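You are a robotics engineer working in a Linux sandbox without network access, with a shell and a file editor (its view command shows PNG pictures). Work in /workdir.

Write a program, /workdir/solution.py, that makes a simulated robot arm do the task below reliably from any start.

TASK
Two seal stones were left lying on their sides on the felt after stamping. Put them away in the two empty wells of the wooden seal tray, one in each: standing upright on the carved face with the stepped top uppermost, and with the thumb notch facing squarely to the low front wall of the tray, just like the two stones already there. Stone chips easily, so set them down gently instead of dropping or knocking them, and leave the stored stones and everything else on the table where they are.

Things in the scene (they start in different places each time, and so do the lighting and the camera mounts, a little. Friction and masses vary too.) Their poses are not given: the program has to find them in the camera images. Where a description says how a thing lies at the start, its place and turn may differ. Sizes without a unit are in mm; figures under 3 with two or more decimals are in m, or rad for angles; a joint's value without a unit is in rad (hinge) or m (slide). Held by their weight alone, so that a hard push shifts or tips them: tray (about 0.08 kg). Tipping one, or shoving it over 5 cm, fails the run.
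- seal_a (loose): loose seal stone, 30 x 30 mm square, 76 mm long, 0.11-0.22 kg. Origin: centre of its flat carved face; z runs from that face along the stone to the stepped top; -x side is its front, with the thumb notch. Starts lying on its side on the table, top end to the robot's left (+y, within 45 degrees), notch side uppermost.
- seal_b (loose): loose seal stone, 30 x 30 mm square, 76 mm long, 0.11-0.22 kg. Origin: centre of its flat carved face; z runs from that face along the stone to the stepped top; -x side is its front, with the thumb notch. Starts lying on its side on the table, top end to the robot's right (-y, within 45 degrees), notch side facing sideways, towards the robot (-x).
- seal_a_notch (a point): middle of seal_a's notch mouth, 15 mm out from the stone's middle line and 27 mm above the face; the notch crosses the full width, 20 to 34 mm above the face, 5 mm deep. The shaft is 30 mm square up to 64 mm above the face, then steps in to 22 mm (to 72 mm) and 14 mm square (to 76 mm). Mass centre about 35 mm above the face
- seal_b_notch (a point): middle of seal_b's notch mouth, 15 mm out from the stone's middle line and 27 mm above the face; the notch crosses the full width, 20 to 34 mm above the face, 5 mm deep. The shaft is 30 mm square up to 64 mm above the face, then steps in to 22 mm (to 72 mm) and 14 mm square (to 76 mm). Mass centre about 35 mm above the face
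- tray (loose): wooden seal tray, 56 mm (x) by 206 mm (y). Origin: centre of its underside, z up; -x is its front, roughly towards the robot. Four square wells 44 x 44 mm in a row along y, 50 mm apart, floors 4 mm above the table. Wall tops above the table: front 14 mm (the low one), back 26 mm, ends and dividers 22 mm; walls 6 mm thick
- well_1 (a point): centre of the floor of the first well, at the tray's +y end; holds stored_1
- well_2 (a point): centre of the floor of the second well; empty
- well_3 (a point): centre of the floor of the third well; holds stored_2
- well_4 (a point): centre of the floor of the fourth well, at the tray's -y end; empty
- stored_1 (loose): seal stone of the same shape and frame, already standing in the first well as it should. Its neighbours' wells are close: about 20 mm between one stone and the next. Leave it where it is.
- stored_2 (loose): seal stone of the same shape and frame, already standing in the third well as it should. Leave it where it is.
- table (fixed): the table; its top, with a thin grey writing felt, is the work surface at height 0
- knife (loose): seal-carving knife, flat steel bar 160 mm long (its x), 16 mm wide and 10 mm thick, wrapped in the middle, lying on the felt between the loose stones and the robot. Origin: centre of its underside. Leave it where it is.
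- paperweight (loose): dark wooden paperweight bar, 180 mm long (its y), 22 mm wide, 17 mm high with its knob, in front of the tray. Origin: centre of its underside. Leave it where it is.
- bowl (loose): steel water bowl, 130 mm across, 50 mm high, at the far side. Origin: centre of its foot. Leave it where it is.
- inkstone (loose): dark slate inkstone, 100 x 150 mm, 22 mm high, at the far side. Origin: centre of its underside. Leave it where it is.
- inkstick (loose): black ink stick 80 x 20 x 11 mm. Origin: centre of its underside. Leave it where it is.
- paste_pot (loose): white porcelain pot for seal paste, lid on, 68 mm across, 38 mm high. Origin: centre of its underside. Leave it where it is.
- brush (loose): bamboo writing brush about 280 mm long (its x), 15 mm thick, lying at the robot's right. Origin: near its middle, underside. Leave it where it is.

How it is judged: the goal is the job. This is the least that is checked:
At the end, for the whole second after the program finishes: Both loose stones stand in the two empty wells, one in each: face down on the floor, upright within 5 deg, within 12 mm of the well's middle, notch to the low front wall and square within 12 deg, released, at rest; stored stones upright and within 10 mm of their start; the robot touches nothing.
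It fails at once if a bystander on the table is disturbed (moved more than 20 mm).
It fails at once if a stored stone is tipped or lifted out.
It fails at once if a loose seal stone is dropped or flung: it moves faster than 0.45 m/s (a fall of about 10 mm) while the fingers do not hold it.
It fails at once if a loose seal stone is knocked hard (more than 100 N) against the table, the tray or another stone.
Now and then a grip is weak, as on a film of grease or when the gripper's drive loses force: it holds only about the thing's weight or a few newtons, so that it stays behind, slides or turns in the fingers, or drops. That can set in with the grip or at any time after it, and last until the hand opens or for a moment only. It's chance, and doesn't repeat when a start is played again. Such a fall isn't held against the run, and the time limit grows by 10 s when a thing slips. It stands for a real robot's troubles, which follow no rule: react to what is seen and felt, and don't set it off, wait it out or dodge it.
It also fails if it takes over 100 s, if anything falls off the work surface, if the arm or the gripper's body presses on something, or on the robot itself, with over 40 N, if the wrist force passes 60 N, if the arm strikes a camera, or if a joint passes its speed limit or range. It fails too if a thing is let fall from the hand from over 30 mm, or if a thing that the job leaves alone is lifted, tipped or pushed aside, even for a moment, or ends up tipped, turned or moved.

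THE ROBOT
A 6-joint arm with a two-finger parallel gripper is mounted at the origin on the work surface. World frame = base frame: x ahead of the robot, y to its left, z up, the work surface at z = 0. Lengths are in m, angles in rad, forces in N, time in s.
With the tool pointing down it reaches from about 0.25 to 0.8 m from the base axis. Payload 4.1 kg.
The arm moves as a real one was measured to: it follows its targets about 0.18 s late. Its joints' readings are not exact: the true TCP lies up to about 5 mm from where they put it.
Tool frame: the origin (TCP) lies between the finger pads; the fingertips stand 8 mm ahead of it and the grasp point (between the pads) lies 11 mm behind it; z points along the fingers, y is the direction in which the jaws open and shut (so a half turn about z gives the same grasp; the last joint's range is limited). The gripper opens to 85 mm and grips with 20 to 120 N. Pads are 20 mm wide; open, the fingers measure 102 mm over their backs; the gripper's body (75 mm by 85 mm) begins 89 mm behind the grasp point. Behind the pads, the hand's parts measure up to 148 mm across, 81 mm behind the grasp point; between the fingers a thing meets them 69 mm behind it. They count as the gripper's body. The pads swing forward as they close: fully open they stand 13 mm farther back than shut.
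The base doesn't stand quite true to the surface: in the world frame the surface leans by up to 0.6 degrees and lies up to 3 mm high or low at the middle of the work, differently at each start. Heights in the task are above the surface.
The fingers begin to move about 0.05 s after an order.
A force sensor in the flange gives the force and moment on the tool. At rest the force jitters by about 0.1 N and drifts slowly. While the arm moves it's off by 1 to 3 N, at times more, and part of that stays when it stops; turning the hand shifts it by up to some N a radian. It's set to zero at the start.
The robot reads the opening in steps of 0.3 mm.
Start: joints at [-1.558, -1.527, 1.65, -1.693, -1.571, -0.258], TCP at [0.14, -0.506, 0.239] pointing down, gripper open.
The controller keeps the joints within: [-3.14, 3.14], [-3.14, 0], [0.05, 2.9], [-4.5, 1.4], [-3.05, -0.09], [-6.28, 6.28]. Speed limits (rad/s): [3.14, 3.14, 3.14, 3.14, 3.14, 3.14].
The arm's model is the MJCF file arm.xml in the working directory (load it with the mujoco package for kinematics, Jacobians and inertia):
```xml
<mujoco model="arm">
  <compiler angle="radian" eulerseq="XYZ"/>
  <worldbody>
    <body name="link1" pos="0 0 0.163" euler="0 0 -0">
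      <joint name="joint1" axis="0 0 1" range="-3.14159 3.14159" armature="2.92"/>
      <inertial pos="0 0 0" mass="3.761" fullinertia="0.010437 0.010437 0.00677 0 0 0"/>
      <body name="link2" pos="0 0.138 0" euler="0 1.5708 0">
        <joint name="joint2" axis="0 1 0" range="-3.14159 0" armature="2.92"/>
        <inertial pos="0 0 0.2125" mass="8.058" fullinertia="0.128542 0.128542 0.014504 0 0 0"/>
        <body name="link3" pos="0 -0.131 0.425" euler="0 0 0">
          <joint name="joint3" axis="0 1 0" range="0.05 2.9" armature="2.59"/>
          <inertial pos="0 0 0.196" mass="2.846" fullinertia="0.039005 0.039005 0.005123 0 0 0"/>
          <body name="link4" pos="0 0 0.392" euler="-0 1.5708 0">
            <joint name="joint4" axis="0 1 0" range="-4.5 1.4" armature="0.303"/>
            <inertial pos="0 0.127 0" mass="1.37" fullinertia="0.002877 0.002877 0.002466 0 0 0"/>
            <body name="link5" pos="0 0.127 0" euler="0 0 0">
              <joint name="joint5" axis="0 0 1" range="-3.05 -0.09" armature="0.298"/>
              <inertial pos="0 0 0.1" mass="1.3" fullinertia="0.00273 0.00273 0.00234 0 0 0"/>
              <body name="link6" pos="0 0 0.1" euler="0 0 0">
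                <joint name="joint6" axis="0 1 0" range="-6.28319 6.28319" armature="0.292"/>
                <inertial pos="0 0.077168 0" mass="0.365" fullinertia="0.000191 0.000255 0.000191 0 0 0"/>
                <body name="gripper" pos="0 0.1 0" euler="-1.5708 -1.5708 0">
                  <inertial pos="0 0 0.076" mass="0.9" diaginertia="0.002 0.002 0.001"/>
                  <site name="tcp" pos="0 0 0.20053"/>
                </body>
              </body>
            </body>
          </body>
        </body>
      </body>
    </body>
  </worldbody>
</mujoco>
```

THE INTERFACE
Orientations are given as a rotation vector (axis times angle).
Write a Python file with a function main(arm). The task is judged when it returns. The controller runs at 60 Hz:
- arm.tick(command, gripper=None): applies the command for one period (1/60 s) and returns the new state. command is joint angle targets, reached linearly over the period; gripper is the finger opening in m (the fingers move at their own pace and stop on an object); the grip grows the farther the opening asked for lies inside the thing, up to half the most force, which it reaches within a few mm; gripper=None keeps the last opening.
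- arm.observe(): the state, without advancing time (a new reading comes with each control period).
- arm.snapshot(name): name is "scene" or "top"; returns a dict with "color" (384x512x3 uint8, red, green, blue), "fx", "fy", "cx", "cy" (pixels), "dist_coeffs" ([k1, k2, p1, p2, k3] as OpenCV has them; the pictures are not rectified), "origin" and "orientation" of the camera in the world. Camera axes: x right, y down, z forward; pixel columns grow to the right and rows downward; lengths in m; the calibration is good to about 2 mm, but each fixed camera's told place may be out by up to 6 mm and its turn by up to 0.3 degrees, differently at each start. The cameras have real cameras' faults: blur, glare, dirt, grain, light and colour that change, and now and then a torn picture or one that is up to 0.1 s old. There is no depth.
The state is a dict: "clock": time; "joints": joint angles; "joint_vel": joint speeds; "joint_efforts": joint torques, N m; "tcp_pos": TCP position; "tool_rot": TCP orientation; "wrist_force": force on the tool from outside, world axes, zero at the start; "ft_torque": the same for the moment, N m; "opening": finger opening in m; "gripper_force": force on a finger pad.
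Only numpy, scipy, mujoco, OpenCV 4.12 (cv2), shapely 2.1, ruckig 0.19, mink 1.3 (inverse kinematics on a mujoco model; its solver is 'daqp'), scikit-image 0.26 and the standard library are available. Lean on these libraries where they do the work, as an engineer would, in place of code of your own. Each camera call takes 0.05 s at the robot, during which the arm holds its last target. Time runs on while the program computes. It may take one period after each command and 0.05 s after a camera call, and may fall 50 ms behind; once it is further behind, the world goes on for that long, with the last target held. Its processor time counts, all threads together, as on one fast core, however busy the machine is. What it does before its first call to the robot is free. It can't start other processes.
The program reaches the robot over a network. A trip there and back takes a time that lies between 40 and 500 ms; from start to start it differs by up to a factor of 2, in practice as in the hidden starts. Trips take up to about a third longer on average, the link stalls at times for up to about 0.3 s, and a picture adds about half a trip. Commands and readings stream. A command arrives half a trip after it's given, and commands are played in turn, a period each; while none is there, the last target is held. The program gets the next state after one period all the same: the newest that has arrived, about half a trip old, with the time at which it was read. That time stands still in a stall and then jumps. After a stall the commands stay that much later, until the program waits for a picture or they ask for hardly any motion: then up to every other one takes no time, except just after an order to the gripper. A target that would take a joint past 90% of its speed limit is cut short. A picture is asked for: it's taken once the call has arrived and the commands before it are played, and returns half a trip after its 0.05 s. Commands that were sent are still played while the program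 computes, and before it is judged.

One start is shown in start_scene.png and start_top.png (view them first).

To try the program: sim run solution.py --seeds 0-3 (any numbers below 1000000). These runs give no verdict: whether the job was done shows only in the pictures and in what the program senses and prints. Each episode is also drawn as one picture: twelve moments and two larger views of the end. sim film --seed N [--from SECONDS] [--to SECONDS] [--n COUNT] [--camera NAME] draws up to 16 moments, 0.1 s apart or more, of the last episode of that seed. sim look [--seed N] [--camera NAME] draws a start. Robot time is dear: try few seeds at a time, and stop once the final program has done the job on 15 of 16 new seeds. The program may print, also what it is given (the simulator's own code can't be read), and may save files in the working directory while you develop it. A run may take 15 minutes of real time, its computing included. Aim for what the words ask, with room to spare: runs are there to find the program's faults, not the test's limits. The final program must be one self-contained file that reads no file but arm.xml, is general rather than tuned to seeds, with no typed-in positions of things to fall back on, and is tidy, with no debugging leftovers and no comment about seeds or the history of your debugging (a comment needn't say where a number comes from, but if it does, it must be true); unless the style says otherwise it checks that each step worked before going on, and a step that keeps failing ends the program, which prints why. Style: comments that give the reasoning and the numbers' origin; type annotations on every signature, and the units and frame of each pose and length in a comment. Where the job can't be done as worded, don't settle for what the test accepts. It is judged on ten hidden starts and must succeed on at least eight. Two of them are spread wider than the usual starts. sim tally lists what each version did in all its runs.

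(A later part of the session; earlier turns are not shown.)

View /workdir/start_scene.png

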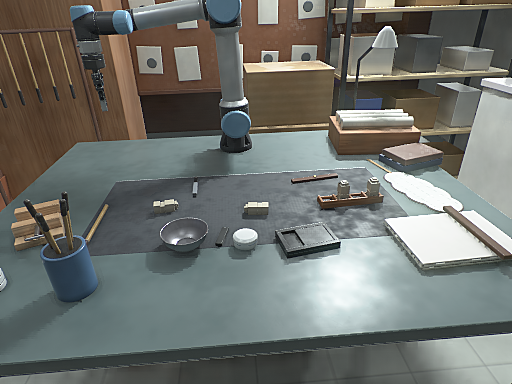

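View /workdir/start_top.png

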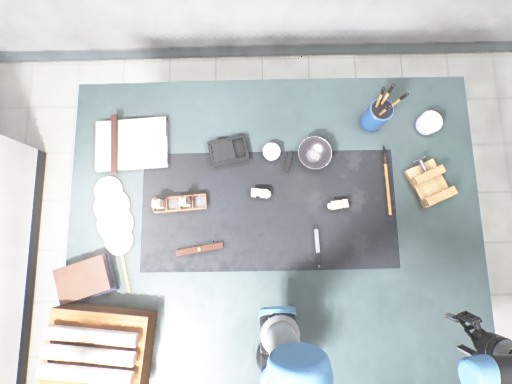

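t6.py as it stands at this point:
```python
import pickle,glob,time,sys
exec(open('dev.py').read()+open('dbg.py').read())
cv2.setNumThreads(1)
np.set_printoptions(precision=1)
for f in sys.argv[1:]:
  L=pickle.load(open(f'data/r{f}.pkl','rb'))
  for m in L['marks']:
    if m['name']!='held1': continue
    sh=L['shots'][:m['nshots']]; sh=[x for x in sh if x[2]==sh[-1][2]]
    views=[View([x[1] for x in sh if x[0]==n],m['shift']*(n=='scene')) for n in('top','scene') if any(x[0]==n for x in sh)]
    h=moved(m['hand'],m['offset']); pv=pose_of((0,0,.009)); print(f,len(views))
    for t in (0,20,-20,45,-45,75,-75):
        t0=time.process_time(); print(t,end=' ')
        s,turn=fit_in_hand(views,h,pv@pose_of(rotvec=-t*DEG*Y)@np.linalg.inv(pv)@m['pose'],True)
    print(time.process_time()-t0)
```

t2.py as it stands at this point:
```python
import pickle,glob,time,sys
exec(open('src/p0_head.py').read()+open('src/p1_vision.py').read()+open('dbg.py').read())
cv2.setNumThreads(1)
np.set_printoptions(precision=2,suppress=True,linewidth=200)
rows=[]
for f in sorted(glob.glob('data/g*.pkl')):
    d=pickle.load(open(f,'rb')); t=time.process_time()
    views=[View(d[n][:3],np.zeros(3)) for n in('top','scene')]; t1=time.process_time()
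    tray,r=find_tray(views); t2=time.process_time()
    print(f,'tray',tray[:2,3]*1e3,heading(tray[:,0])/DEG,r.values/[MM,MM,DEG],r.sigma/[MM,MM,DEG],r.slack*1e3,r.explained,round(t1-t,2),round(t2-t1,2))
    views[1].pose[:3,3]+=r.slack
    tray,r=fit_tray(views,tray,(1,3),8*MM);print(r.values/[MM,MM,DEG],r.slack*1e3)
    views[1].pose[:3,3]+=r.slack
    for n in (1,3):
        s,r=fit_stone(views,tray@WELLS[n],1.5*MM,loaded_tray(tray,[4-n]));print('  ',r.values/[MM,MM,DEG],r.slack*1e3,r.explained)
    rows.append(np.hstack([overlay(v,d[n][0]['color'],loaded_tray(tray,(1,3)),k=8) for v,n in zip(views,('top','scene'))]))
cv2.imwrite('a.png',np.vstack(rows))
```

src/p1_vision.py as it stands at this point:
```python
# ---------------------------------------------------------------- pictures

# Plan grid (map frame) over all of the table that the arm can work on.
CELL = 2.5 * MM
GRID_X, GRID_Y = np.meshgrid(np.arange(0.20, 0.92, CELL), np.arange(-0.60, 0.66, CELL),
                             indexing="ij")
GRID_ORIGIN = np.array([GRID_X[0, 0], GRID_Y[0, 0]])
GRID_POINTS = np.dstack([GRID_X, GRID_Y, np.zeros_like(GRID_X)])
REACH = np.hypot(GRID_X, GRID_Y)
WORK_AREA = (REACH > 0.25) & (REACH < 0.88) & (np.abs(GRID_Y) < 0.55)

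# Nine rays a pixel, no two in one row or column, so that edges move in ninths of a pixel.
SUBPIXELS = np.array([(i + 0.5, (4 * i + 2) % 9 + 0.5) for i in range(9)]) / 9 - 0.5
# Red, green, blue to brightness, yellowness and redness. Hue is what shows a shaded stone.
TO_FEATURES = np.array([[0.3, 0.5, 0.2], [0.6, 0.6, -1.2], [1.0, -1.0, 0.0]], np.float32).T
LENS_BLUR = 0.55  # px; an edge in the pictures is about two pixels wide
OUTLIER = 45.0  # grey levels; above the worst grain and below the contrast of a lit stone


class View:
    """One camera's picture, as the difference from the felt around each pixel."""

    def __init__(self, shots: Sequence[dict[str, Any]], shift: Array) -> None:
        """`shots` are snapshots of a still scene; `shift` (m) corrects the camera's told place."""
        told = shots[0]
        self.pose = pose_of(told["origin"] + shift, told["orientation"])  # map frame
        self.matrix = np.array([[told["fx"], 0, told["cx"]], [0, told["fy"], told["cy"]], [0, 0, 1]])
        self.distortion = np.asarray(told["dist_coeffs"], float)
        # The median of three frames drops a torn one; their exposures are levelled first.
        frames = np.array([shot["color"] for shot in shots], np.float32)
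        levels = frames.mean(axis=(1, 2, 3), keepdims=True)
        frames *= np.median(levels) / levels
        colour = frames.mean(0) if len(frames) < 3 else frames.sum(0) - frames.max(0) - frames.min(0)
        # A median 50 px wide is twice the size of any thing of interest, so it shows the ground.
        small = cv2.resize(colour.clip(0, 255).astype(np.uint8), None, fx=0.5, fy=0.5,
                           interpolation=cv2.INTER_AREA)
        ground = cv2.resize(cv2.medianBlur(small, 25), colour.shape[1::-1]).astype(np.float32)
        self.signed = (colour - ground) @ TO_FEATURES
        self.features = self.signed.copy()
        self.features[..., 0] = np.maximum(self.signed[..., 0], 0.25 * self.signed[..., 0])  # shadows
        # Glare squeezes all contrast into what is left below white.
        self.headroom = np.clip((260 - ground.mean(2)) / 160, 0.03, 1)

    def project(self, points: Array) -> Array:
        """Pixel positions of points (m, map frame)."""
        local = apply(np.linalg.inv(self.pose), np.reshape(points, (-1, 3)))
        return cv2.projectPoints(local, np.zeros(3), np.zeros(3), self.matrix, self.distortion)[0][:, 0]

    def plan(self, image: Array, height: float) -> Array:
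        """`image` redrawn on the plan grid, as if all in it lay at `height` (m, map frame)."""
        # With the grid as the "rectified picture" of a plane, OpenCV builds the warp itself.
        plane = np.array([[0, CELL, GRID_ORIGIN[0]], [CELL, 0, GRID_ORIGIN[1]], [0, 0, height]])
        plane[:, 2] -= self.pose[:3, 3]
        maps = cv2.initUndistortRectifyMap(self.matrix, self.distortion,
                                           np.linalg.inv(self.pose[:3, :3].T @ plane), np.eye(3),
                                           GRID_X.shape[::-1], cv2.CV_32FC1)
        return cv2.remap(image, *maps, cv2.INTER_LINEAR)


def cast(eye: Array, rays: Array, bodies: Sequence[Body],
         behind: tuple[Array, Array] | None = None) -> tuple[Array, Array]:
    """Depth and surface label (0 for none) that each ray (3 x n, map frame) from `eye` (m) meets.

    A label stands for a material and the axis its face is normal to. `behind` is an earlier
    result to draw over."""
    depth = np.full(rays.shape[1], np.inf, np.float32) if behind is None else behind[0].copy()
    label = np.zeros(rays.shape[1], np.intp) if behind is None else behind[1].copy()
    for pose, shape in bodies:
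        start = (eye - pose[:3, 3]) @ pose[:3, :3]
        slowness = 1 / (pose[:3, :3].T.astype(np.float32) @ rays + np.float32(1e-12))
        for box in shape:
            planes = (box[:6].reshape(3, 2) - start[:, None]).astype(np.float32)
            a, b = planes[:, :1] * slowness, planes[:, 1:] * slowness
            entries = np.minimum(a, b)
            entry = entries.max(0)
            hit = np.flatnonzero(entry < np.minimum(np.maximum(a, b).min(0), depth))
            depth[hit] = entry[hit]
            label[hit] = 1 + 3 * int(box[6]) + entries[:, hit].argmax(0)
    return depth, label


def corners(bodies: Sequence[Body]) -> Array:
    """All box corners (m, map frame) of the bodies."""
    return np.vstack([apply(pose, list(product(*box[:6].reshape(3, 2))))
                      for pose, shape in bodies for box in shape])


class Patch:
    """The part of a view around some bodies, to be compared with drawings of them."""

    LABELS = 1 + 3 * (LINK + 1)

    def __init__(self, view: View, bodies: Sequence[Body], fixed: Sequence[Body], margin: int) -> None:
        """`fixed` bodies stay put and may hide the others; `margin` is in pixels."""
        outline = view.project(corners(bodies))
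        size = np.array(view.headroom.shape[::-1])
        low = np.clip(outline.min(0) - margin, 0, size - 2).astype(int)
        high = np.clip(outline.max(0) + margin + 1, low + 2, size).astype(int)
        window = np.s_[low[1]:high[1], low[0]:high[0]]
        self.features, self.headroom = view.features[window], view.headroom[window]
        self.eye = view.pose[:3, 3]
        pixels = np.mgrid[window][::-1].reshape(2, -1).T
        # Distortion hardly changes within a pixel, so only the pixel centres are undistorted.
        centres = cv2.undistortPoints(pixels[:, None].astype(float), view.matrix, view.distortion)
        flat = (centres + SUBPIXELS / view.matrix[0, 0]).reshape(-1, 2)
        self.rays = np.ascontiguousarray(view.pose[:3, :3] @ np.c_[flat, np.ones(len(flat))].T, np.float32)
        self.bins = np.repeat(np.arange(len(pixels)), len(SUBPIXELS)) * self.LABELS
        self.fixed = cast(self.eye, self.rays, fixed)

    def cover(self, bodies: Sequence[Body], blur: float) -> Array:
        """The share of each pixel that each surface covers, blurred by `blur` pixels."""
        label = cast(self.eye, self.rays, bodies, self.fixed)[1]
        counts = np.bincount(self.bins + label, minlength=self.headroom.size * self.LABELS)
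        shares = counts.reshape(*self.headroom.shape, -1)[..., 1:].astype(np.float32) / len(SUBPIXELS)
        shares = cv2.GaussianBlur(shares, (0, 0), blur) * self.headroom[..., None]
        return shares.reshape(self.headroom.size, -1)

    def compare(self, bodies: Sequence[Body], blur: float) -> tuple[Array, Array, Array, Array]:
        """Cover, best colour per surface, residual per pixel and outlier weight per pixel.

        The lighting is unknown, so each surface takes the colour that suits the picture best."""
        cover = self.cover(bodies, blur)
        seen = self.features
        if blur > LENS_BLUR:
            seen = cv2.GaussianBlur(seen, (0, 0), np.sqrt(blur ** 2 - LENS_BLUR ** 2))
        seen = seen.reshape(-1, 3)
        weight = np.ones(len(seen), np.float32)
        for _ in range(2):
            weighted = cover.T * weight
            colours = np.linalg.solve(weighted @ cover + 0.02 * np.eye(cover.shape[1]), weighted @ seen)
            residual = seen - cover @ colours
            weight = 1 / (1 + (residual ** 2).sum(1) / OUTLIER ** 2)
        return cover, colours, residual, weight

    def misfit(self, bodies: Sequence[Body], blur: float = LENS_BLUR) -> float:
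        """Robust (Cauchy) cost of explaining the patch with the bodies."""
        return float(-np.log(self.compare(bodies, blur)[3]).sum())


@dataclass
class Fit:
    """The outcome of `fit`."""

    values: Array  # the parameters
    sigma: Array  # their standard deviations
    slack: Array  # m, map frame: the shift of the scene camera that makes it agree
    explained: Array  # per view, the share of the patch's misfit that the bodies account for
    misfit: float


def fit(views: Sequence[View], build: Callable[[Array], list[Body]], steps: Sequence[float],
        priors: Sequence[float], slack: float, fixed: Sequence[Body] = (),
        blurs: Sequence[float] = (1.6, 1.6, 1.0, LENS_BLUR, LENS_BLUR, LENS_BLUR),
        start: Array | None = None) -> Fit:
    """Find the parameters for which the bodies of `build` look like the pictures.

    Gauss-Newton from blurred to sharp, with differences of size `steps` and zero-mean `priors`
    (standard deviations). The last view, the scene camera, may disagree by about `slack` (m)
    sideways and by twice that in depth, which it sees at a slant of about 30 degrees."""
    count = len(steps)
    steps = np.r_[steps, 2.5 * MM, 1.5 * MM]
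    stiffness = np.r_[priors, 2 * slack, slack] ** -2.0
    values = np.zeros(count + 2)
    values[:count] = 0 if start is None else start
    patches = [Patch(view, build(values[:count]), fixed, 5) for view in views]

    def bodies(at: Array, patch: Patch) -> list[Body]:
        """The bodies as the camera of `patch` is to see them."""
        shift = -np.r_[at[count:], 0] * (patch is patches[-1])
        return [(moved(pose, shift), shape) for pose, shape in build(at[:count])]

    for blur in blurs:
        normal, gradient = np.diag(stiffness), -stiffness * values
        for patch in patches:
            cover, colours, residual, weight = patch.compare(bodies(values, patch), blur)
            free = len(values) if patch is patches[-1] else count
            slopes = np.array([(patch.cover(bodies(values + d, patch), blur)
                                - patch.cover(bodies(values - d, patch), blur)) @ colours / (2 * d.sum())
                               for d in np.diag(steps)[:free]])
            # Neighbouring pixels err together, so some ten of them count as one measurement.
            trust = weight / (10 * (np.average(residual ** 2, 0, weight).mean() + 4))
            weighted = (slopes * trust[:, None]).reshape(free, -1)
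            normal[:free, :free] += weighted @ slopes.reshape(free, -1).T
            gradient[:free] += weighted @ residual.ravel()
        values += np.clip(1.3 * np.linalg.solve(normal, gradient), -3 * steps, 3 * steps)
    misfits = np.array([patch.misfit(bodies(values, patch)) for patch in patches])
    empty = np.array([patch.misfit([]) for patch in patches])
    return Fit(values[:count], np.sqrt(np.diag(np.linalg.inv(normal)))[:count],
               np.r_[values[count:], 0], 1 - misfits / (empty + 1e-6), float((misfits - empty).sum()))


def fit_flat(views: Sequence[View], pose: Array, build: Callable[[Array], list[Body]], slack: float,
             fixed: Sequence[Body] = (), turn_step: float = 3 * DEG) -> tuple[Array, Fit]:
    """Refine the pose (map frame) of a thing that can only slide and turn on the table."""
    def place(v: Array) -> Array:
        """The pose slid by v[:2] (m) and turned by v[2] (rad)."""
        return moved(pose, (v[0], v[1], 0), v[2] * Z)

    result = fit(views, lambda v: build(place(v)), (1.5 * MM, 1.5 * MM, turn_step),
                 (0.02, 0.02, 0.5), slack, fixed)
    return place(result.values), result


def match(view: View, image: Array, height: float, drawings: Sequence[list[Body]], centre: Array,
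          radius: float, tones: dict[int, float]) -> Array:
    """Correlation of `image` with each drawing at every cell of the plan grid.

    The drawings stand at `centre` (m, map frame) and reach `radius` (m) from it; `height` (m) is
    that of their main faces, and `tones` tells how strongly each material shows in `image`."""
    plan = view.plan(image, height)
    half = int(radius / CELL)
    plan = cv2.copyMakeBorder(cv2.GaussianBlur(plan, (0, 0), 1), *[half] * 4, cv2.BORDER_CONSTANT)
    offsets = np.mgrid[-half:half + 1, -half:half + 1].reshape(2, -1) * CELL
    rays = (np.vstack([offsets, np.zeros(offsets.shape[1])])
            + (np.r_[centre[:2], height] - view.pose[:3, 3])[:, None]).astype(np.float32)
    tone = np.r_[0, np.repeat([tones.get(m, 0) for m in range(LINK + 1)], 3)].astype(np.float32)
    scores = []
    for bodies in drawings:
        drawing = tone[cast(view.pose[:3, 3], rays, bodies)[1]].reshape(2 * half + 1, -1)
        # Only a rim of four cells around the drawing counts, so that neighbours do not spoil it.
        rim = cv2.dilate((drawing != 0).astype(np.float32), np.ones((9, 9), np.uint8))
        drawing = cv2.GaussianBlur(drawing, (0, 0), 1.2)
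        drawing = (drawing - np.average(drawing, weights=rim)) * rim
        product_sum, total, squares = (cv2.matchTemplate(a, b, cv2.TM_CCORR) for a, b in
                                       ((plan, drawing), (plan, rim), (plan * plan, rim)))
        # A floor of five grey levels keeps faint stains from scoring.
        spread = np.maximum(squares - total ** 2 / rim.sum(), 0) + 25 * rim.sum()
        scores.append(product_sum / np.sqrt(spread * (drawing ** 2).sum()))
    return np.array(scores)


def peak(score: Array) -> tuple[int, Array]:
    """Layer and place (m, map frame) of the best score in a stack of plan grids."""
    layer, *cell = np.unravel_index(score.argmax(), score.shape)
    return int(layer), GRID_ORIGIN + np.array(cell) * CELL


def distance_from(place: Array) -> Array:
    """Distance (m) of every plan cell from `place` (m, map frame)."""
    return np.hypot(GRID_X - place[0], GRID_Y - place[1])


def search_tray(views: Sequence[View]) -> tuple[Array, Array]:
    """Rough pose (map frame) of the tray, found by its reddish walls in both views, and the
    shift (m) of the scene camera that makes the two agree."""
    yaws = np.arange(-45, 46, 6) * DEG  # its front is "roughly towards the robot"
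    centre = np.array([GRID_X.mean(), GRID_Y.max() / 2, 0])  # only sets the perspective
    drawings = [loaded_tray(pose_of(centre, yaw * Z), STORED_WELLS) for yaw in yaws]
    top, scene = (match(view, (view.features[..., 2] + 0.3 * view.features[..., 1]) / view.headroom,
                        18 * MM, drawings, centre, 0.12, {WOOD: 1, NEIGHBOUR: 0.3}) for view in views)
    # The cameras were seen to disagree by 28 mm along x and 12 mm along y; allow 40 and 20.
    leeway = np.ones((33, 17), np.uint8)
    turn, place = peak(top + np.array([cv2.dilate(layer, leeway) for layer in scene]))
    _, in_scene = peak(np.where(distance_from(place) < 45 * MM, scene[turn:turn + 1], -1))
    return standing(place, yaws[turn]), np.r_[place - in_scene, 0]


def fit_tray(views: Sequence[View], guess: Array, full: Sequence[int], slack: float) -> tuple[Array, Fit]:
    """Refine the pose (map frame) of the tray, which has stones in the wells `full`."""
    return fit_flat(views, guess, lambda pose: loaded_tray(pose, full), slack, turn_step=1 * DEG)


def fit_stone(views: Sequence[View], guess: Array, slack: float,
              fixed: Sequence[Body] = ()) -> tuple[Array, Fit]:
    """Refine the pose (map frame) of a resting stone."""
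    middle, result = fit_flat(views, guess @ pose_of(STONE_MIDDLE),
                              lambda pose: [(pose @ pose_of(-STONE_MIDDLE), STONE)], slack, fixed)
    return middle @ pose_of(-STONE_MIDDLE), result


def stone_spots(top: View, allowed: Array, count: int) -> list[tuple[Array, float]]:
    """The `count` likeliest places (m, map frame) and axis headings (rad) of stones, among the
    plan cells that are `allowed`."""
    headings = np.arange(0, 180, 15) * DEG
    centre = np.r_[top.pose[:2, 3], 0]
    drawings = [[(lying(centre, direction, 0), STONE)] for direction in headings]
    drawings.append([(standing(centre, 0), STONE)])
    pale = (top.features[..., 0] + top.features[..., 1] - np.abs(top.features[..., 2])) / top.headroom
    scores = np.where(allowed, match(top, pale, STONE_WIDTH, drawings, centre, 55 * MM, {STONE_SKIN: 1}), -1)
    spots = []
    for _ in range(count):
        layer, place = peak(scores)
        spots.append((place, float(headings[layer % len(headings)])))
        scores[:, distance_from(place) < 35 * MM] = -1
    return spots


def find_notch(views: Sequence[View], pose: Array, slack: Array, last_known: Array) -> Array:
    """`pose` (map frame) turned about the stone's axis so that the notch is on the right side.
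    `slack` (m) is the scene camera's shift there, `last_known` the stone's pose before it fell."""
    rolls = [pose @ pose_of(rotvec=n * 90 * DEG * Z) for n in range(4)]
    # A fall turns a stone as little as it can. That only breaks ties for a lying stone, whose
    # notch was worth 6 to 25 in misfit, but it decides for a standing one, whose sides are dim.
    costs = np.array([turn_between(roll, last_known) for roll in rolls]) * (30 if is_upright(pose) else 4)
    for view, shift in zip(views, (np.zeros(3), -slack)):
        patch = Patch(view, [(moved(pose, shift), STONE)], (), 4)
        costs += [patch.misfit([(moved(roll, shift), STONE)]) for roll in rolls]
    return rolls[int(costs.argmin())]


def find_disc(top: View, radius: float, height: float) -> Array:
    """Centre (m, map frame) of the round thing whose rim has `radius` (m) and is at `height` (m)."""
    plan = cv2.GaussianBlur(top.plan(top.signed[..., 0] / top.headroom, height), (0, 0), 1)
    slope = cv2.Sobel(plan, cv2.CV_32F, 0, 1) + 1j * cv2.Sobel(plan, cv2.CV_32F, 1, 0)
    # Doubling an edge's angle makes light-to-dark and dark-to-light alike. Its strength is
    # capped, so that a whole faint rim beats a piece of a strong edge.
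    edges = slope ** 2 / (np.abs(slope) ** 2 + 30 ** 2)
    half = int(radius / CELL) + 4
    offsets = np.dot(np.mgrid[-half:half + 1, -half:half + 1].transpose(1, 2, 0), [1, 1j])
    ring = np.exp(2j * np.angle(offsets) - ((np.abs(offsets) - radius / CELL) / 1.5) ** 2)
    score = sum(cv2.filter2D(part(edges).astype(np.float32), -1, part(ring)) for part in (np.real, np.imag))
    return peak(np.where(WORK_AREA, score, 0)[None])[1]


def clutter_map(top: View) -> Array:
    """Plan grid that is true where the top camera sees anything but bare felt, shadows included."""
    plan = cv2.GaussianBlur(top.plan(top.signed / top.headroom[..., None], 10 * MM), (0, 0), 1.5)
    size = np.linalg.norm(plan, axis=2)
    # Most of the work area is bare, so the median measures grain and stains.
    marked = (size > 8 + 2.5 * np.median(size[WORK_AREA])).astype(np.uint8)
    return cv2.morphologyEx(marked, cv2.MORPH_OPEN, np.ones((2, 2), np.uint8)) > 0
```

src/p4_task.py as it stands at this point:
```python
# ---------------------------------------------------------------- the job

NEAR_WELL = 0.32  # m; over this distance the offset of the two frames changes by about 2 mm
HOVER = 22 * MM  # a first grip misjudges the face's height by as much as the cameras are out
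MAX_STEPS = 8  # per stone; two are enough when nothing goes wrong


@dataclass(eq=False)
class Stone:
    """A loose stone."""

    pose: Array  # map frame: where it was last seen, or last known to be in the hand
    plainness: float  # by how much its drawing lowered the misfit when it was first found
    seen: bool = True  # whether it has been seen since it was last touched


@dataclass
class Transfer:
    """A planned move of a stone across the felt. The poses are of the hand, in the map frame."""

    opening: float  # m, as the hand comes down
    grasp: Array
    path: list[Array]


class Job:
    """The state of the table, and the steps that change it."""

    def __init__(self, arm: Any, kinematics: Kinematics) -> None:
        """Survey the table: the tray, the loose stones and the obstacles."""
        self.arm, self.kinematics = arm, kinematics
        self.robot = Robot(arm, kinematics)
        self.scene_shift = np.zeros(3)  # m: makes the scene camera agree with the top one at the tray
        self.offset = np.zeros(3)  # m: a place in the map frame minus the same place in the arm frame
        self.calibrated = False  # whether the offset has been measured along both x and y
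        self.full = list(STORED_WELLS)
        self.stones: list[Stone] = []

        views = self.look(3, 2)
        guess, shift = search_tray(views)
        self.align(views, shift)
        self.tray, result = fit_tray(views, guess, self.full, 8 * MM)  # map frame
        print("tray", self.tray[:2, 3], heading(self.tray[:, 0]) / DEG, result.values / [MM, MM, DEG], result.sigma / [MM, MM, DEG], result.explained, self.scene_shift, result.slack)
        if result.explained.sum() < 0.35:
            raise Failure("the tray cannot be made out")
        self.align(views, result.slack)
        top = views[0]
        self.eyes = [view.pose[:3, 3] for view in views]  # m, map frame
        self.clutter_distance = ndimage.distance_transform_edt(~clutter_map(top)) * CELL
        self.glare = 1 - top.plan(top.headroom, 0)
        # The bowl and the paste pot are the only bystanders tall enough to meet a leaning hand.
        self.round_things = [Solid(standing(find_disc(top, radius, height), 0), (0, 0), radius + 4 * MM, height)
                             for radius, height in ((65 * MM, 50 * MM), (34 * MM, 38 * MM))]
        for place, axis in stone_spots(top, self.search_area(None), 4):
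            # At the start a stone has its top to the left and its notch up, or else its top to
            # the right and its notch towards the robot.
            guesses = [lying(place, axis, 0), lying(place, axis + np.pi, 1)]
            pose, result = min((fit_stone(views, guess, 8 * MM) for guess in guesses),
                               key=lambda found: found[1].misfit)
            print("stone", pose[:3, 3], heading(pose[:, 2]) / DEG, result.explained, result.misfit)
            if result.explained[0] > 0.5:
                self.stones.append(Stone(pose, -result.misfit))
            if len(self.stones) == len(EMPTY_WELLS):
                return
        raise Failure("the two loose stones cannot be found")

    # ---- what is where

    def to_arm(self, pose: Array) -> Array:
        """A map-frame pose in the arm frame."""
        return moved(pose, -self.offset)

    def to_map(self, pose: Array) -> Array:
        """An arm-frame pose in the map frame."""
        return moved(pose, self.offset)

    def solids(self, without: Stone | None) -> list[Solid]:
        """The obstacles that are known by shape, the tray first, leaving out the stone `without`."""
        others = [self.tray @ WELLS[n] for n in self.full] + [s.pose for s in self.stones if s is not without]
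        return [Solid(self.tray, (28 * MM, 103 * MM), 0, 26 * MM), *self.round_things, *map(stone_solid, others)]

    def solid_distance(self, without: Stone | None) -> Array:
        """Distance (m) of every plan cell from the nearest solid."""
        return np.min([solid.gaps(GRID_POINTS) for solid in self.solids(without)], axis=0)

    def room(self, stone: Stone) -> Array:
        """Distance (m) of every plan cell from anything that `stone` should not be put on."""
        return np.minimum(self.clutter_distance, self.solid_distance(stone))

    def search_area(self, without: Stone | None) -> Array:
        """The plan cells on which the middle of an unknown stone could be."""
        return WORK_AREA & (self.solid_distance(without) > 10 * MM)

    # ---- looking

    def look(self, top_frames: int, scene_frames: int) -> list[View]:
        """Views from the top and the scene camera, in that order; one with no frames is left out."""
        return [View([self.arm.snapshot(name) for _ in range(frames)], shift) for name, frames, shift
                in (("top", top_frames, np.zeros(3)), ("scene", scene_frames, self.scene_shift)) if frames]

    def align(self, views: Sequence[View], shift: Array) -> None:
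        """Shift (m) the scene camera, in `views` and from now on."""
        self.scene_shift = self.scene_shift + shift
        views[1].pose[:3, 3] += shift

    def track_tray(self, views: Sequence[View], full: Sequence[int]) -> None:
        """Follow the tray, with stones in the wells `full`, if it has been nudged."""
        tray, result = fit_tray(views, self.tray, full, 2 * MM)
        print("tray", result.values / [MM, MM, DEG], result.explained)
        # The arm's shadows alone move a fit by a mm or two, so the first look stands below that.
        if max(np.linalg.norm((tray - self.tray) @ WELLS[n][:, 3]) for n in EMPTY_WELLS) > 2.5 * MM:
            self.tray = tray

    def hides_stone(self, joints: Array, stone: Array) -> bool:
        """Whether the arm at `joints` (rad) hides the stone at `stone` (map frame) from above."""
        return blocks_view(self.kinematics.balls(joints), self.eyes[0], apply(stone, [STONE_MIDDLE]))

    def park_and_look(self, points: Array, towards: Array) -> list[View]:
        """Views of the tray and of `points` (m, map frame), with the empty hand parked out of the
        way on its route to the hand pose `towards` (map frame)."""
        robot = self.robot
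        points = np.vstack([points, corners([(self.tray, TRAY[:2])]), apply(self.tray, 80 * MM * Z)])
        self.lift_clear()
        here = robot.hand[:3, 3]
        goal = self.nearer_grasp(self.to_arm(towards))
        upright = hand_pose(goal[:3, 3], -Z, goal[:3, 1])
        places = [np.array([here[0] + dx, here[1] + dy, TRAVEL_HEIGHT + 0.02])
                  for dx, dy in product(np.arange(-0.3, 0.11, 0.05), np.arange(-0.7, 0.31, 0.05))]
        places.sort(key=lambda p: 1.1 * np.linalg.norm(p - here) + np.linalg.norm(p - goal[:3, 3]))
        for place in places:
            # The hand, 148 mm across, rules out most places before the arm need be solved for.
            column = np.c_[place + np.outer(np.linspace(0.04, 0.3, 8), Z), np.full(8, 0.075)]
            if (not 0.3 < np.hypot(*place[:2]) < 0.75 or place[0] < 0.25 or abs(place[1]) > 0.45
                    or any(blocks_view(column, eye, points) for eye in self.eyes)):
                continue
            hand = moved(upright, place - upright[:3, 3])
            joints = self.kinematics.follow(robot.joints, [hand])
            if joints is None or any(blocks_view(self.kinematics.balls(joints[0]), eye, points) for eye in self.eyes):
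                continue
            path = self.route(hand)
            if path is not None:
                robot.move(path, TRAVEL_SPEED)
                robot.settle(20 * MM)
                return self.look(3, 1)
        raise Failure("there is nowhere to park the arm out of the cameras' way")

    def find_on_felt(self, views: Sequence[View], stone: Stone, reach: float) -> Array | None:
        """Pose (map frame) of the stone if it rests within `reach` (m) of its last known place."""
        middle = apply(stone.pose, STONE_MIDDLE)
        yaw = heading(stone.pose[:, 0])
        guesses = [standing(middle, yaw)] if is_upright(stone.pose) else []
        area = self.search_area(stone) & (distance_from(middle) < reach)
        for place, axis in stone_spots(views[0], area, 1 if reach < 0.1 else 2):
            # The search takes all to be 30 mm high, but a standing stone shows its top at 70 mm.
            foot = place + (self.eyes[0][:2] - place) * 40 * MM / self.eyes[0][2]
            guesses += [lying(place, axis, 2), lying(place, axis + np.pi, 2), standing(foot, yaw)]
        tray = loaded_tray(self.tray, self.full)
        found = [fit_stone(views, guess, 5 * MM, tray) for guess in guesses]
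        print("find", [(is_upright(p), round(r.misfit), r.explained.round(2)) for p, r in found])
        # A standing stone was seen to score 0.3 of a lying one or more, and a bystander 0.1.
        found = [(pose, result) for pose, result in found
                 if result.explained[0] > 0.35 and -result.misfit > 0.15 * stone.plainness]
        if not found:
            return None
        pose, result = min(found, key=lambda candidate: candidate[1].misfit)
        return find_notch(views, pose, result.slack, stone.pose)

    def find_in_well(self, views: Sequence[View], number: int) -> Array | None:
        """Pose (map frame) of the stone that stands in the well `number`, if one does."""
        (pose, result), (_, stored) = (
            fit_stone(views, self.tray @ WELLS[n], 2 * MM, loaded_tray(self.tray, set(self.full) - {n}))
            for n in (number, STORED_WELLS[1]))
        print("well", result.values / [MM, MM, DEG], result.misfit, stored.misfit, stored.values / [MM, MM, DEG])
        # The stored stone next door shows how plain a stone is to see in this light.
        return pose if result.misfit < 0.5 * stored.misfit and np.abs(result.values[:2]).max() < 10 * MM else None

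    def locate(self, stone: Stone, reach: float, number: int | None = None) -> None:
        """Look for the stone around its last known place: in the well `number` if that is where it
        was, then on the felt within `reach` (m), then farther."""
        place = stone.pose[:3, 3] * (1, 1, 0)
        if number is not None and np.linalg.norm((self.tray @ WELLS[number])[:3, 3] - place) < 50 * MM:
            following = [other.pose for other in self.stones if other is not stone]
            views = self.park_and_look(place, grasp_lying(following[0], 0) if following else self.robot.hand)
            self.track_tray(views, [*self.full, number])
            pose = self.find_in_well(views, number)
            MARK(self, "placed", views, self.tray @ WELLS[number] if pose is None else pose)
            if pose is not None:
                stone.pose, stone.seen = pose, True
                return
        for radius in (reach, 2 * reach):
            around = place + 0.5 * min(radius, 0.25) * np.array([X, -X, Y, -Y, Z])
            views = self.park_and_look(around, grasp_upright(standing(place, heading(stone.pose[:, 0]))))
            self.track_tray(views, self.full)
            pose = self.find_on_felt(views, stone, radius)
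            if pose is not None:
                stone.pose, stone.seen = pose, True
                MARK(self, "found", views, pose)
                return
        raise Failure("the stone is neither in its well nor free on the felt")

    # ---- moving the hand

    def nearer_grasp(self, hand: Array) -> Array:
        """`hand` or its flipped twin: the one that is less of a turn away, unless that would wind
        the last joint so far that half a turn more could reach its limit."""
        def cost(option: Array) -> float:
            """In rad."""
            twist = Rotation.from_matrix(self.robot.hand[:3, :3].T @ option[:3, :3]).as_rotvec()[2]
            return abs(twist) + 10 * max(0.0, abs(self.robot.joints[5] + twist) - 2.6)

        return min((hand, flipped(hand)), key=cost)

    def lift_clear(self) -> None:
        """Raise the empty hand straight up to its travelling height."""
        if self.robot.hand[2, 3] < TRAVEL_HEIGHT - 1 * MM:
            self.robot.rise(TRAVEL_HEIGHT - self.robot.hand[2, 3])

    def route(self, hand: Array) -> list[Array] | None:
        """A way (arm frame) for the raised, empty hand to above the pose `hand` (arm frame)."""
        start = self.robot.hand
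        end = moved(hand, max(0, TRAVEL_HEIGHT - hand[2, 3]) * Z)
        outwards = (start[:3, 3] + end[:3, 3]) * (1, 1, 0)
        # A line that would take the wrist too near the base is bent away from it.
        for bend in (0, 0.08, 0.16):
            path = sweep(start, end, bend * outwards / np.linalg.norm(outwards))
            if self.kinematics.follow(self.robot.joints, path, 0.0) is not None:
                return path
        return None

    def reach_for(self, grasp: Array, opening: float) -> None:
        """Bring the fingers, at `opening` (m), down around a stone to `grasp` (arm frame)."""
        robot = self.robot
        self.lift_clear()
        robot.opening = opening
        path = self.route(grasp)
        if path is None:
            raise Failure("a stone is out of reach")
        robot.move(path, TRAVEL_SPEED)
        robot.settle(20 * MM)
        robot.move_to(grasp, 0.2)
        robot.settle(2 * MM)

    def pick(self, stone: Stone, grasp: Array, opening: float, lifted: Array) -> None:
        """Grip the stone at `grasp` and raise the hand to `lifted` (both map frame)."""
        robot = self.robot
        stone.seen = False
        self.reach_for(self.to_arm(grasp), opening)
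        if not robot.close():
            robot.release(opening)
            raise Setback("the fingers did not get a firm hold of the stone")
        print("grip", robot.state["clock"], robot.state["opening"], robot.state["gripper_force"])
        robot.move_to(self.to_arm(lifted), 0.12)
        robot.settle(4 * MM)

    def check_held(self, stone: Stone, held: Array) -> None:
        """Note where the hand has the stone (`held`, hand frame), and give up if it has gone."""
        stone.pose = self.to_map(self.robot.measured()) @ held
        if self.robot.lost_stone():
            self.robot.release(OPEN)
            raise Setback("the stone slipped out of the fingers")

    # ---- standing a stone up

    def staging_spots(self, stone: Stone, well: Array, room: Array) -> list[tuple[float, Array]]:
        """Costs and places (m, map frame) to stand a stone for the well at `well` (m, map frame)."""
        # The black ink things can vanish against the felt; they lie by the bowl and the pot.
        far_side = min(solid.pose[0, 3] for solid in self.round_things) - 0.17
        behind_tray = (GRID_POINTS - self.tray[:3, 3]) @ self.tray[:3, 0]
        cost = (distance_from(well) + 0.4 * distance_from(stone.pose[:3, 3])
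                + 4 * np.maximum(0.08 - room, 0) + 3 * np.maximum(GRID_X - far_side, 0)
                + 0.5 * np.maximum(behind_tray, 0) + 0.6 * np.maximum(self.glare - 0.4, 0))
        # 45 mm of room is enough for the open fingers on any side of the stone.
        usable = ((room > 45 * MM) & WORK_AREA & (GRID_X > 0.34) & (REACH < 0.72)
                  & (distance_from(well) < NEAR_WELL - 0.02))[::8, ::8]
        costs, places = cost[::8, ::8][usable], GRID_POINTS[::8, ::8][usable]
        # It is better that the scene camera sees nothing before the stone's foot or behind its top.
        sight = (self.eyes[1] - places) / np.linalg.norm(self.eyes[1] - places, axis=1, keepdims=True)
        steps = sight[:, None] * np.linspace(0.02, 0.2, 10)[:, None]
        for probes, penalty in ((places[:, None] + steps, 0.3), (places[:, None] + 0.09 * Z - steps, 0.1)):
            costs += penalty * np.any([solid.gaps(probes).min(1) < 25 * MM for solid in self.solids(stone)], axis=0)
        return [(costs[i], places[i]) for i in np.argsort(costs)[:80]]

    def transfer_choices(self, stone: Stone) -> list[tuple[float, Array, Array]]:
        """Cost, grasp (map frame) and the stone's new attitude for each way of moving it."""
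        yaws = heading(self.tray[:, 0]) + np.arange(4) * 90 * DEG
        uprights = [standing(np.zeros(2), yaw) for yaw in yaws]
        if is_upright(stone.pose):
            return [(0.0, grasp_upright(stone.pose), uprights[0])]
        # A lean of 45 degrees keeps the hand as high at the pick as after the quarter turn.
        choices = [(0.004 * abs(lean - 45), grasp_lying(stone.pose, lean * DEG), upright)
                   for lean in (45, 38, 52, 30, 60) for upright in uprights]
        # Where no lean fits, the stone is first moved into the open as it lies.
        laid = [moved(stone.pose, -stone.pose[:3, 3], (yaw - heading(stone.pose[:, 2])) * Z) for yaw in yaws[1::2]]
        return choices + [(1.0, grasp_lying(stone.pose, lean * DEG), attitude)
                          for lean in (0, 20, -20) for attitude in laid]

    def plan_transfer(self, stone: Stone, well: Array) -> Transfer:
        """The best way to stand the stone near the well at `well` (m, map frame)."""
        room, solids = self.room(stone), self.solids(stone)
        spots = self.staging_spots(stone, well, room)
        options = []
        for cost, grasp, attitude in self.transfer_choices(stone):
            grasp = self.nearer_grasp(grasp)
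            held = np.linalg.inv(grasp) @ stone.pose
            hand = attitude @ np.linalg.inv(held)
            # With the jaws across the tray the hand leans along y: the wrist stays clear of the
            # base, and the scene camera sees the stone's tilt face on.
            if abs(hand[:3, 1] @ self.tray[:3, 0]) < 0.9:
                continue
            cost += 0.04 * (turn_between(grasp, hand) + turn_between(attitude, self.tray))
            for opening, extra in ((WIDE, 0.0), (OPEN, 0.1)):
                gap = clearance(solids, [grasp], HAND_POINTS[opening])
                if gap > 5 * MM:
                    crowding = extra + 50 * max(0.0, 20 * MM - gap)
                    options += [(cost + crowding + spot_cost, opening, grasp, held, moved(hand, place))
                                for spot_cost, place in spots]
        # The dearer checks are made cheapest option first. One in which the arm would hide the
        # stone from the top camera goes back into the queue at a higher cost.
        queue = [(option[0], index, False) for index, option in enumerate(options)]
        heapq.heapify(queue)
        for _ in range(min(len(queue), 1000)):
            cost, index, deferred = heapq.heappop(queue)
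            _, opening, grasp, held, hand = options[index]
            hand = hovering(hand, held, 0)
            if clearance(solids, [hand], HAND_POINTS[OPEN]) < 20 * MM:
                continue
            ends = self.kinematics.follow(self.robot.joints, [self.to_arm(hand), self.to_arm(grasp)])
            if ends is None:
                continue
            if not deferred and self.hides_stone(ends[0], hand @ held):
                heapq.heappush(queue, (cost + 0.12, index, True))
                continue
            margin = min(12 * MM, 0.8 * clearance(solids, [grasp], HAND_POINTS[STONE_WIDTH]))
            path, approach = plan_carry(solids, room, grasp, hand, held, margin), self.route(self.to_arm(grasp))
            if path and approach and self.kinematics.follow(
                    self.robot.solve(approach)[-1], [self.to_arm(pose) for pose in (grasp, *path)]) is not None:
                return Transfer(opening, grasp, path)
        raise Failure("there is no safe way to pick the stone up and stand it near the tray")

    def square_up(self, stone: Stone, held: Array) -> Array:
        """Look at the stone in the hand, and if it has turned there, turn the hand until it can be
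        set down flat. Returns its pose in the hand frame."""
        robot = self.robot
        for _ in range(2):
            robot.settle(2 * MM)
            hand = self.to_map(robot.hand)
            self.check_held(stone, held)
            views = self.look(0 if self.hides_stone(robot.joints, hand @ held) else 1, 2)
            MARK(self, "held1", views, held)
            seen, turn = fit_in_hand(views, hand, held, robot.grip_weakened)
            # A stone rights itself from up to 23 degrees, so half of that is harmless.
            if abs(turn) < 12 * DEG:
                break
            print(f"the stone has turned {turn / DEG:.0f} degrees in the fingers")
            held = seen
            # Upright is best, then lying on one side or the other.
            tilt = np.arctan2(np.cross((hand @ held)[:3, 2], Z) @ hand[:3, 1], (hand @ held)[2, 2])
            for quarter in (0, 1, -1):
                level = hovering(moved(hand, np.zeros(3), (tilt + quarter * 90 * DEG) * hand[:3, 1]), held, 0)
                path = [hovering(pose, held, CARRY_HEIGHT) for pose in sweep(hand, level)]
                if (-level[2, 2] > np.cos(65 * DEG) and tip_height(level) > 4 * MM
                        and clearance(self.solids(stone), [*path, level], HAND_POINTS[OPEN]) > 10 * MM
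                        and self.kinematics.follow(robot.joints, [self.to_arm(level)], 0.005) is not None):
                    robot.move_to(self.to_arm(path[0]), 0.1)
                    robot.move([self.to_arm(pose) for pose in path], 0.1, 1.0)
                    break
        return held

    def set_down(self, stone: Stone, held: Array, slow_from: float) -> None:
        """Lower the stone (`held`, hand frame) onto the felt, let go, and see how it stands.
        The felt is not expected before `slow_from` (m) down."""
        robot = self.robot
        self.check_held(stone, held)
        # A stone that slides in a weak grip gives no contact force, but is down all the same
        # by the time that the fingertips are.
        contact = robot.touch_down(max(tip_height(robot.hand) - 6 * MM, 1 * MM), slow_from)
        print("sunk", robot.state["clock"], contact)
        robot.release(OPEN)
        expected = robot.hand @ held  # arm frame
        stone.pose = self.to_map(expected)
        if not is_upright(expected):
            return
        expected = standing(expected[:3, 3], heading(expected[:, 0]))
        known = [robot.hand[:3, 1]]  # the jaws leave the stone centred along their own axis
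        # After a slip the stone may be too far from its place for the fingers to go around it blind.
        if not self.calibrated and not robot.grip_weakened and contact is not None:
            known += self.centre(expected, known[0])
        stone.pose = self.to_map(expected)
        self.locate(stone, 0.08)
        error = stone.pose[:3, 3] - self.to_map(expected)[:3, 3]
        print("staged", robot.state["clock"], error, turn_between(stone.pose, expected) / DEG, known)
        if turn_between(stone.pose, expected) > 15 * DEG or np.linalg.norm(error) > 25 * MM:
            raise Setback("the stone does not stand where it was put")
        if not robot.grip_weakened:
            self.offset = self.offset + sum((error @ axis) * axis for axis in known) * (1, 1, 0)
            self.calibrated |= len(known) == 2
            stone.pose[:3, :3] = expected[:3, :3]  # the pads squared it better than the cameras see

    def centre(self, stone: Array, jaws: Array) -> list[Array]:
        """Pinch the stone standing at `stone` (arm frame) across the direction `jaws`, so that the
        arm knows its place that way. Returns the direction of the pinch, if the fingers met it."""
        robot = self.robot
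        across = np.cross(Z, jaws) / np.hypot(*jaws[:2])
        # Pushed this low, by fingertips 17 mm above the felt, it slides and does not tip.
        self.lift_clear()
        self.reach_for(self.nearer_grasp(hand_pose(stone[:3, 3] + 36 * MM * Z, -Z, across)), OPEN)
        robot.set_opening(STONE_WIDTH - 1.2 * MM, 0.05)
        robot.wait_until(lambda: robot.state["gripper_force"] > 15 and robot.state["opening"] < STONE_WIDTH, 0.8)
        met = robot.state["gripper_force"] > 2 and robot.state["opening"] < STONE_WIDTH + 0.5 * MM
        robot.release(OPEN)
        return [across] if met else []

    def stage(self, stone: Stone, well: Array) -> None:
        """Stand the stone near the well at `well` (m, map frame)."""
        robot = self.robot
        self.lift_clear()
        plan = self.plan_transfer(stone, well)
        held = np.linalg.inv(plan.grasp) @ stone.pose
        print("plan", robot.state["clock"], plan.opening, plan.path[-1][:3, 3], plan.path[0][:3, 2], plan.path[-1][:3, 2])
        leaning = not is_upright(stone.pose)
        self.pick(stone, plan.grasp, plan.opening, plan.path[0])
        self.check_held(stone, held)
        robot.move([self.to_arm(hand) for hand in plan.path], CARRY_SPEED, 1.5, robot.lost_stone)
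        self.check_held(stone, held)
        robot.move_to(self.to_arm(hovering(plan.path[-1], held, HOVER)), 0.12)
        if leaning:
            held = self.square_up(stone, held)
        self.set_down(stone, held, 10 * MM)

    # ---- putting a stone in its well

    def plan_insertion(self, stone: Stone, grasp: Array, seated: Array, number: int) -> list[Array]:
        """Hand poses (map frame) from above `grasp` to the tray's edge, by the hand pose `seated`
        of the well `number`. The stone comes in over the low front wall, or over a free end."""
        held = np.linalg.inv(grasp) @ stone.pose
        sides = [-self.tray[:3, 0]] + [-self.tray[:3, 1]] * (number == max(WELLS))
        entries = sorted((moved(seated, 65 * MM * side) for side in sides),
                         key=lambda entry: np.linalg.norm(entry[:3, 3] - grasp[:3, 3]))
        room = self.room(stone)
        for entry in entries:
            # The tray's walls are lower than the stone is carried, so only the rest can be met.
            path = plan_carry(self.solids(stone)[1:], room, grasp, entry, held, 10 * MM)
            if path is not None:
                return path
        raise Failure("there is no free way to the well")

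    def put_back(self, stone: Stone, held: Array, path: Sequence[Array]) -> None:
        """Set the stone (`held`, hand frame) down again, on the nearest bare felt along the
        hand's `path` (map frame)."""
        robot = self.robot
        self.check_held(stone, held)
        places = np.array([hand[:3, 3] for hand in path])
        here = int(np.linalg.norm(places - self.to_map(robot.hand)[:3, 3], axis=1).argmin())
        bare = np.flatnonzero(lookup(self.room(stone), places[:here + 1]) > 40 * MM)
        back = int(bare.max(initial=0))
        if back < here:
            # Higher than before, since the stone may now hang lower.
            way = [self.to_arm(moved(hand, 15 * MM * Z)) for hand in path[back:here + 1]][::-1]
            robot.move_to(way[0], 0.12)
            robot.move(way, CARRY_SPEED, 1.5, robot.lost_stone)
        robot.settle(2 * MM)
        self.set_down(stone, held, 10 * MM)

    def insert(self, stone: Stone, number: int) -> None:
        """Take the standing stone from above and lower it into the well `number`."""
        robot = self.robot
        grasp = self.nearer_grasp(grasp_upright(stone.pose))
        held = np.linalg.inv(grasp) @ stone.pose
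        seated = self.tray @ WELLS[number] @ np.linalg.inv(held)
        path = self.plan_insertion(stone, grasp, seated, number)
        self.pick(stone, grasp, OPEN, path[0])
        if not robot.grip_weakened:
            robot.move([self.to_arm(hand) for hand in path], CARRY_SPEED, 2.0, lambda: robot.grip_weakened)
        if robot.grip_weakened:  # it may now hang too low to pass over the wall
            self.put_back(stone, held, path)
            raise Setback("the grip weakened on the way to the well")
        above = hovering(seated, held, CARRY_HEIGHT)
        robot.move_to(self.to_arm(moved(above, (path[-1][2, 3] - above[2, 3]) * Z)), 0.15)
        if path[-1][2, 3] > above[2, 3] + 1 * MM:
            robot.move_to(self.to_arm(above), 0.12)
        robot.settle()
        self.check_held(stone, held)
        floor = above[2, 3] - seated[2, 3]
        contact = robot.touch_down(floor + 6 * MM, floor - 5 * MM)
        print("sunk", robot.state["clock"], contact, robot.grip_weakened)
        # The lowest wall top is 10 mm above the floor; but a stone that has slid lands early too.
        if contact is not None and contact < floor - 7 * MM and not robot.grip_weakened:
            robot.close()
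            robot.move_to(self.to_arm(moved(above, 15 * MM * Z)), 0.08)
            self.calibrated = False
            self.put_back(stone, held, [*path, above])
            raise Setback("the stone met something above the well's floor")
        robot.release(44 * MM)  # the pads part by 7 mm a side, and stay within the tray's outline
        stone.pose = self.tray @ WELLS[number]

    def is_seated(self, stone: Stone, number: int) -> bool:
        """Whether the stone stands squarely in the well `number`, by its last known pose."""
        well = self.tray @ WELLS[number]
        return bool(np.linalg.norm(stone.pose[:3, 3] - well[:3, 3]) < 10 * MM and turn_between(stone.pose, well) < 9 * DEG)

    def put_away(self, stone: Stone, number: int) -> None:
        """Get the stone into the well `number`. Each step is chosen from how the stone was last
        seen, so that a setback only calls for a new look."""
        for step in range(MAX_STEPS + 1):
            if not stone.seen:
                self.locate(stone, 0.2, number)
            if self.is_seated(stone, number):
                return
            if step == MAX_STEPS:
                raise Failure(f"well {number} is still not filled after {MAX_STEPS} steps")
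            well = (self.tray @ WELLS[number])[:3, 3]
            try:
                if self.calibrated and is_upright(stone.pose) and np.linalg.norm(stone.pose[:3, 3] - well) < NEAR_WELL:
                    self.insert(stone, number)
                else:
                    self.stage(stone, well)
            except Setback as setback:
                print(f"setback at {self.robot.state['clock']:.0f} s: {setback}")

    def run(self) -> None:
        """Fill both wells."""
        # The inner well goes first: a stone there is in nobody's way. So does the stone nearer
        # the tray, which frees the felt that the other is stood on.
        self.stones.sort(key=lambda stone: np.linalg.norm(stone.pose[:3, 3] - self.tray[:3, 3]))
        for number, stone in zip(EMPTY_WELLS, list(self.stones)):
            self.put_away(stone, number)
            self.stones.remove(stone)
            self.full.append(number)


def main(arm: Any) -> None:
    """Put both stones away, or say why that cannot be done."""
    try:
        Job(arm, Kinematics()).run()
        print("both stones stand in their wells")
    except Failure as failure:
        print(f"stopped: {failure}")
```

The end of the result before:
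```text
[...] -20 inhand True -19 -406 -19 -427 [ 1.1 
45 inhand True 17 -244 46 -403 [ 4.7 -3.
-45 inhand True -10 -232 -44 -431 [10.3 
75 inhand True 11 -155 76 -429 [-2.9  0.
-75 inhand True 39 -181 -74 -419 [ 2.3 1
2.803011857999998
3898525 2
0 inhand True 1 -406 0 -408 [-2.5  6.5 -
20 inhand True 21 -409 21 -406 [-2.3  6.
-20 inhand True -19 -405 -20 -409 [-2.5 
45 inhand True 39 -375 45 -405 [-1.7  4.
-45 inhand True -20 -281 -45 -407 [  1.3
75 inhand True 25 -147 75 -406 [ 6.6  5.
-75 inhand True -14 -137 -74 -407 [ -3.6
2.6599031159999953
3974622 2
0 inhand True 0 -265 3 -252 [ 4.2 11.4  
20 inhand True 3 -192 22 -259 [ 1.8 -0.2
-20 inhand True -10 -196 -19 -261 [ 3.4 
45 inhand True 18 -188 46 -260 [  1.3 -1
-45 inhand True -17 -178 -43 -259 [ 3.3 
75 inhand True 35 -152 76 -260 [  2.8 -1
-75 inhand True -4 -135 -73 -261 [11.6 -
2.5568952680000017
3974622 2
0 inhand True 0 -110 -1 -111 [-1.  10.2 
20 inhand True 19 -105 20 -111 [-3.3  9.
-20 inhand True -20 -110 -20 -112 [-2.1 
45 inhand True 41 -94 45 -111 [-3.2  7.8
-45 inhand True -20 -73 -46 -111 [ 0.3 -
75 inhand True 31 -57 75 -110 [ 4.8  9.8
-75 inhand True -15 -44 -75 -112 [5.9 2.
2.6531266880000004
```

```bash
cd /workdir; python - <<'E'
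s=open('src/p1_vision.py').read()
s=s.replace('''    def project(self''','''    def ignore_things_in(self, earlier: View) -> None:
        """Blank out the pixels in which an earlier view from this camera shows a thing or an edge,
        so that they cannot be taken for a part of what has come in front since."""
        size = np.linalg.norm(cv2.GaussianBlur(earlier.features, (0, 0), 1.0), axis=2)
        bare = cv2.erode((size < 12 + 1.5 * np.median(size)).astype(np.float32), np.ones((2, 2), np.uint8))
        self.features *= bare[..., None]
        self.headroom *= bare

    def project(self''',1)
s=s.replace('''            residual = seen - cover @ colours
''','''            # In any light a stone is yellower than the felt.
            colours[:3, 1] = np.maximum(colours[:3, 1], 12)
            residual = seen - cover @ colours
''')
open('src/p1_vision.py','w').write(s)
s=open('src/p4_task.py').read()
s=s.replace('''            MARK(self, "held1"''','''            views[-1].ignore_things_in(self.first_scene)
            MARK(self, "held1"''')
s=s.replace("        top = views[0]\n","        top, self.first_scene = views\n")
open('src/p4_task.py','w').write(s)
s=open('t6.py').read()
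s=s.replace("    h=moved","    views[-1].ignore_things_in(View([x[1] for x in L['shots'][3:5]],np.zeros(3)))\n    h=moved")
open('t6.py','w').write(s)
E
cat src/p[0-4]*.py src/spy.py > dev.py; export OMP_NUM_THREADS=1 OPENBLAS_NUM_THREADS=1;  for f in 3974622 3898525 3890253; do python t6.py $f > o$f.txt & done; wait; cut -c1-40 o3*.txt | paste - - - - - - - - - | sed 's/inhand True//g; s/\[[^\t]*//g'
```

```text
3890253 2	0  -4 -155 -3 -154 	20  -1 -122 16 -154 	-20  -17 -145 -24 -155 	45  11 -142 41 -154 	-45  -14 -126 -49 -154 	75  37 -142 71 -155 	-75  44 -85 -79 -155 	3.0386709770000024
3890253 1	0  7 -49 8 -47 	20  27 -42 27 -49 	-20  -11 -43 -12 -33 	45  43 -35 45 -38 	-45  -31 -41 -36 -40 	75  5 -14 80 -31 	-75  -41 -28 -66 -32 	1.7300548419999942
3898525 2	0  1 -375 1 -416 	20  -1 -269 22 -400 	-20  -18 -398 -20 -417 	45  18 -234 46 -393 	-45  -19 -222 -44 -400 	75  7 -138 76 -414 	-75  9 -134 -75 -416 	2.8018165370000006
3898525 2	0  0 -388 0 -387 	20  20 -387 20 -388 	-20  -19 -383 -19 -388 	45  38 -349 46 -388 	-45  -19 -258 -44 -388 	75  9 -95 75 -388 	-75  -16 -127 -74 -390 	2.8050543660000002
3974622 2	0  0 -248 3 -241 	20  3 -192 21 -245 	-20  -15 -227 -19 -247 	45  19 -186 47 -246 	-45  -19 -180 -44 -241 	75  36 -150 77 -245 	-75  -7 -135 -73 -240 	2.9934573849999992
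3974622 2	0  -1 -107 0 -108 	20  20 -105 20 -107 	-20  -20 -106 -20 -108 	45  40 -92 44 -109 	-45  -28 -79 -30 -82 	75  36 -56 75 -106 	-75  -18 -42 -75 -108 	2.9019492540000016
```

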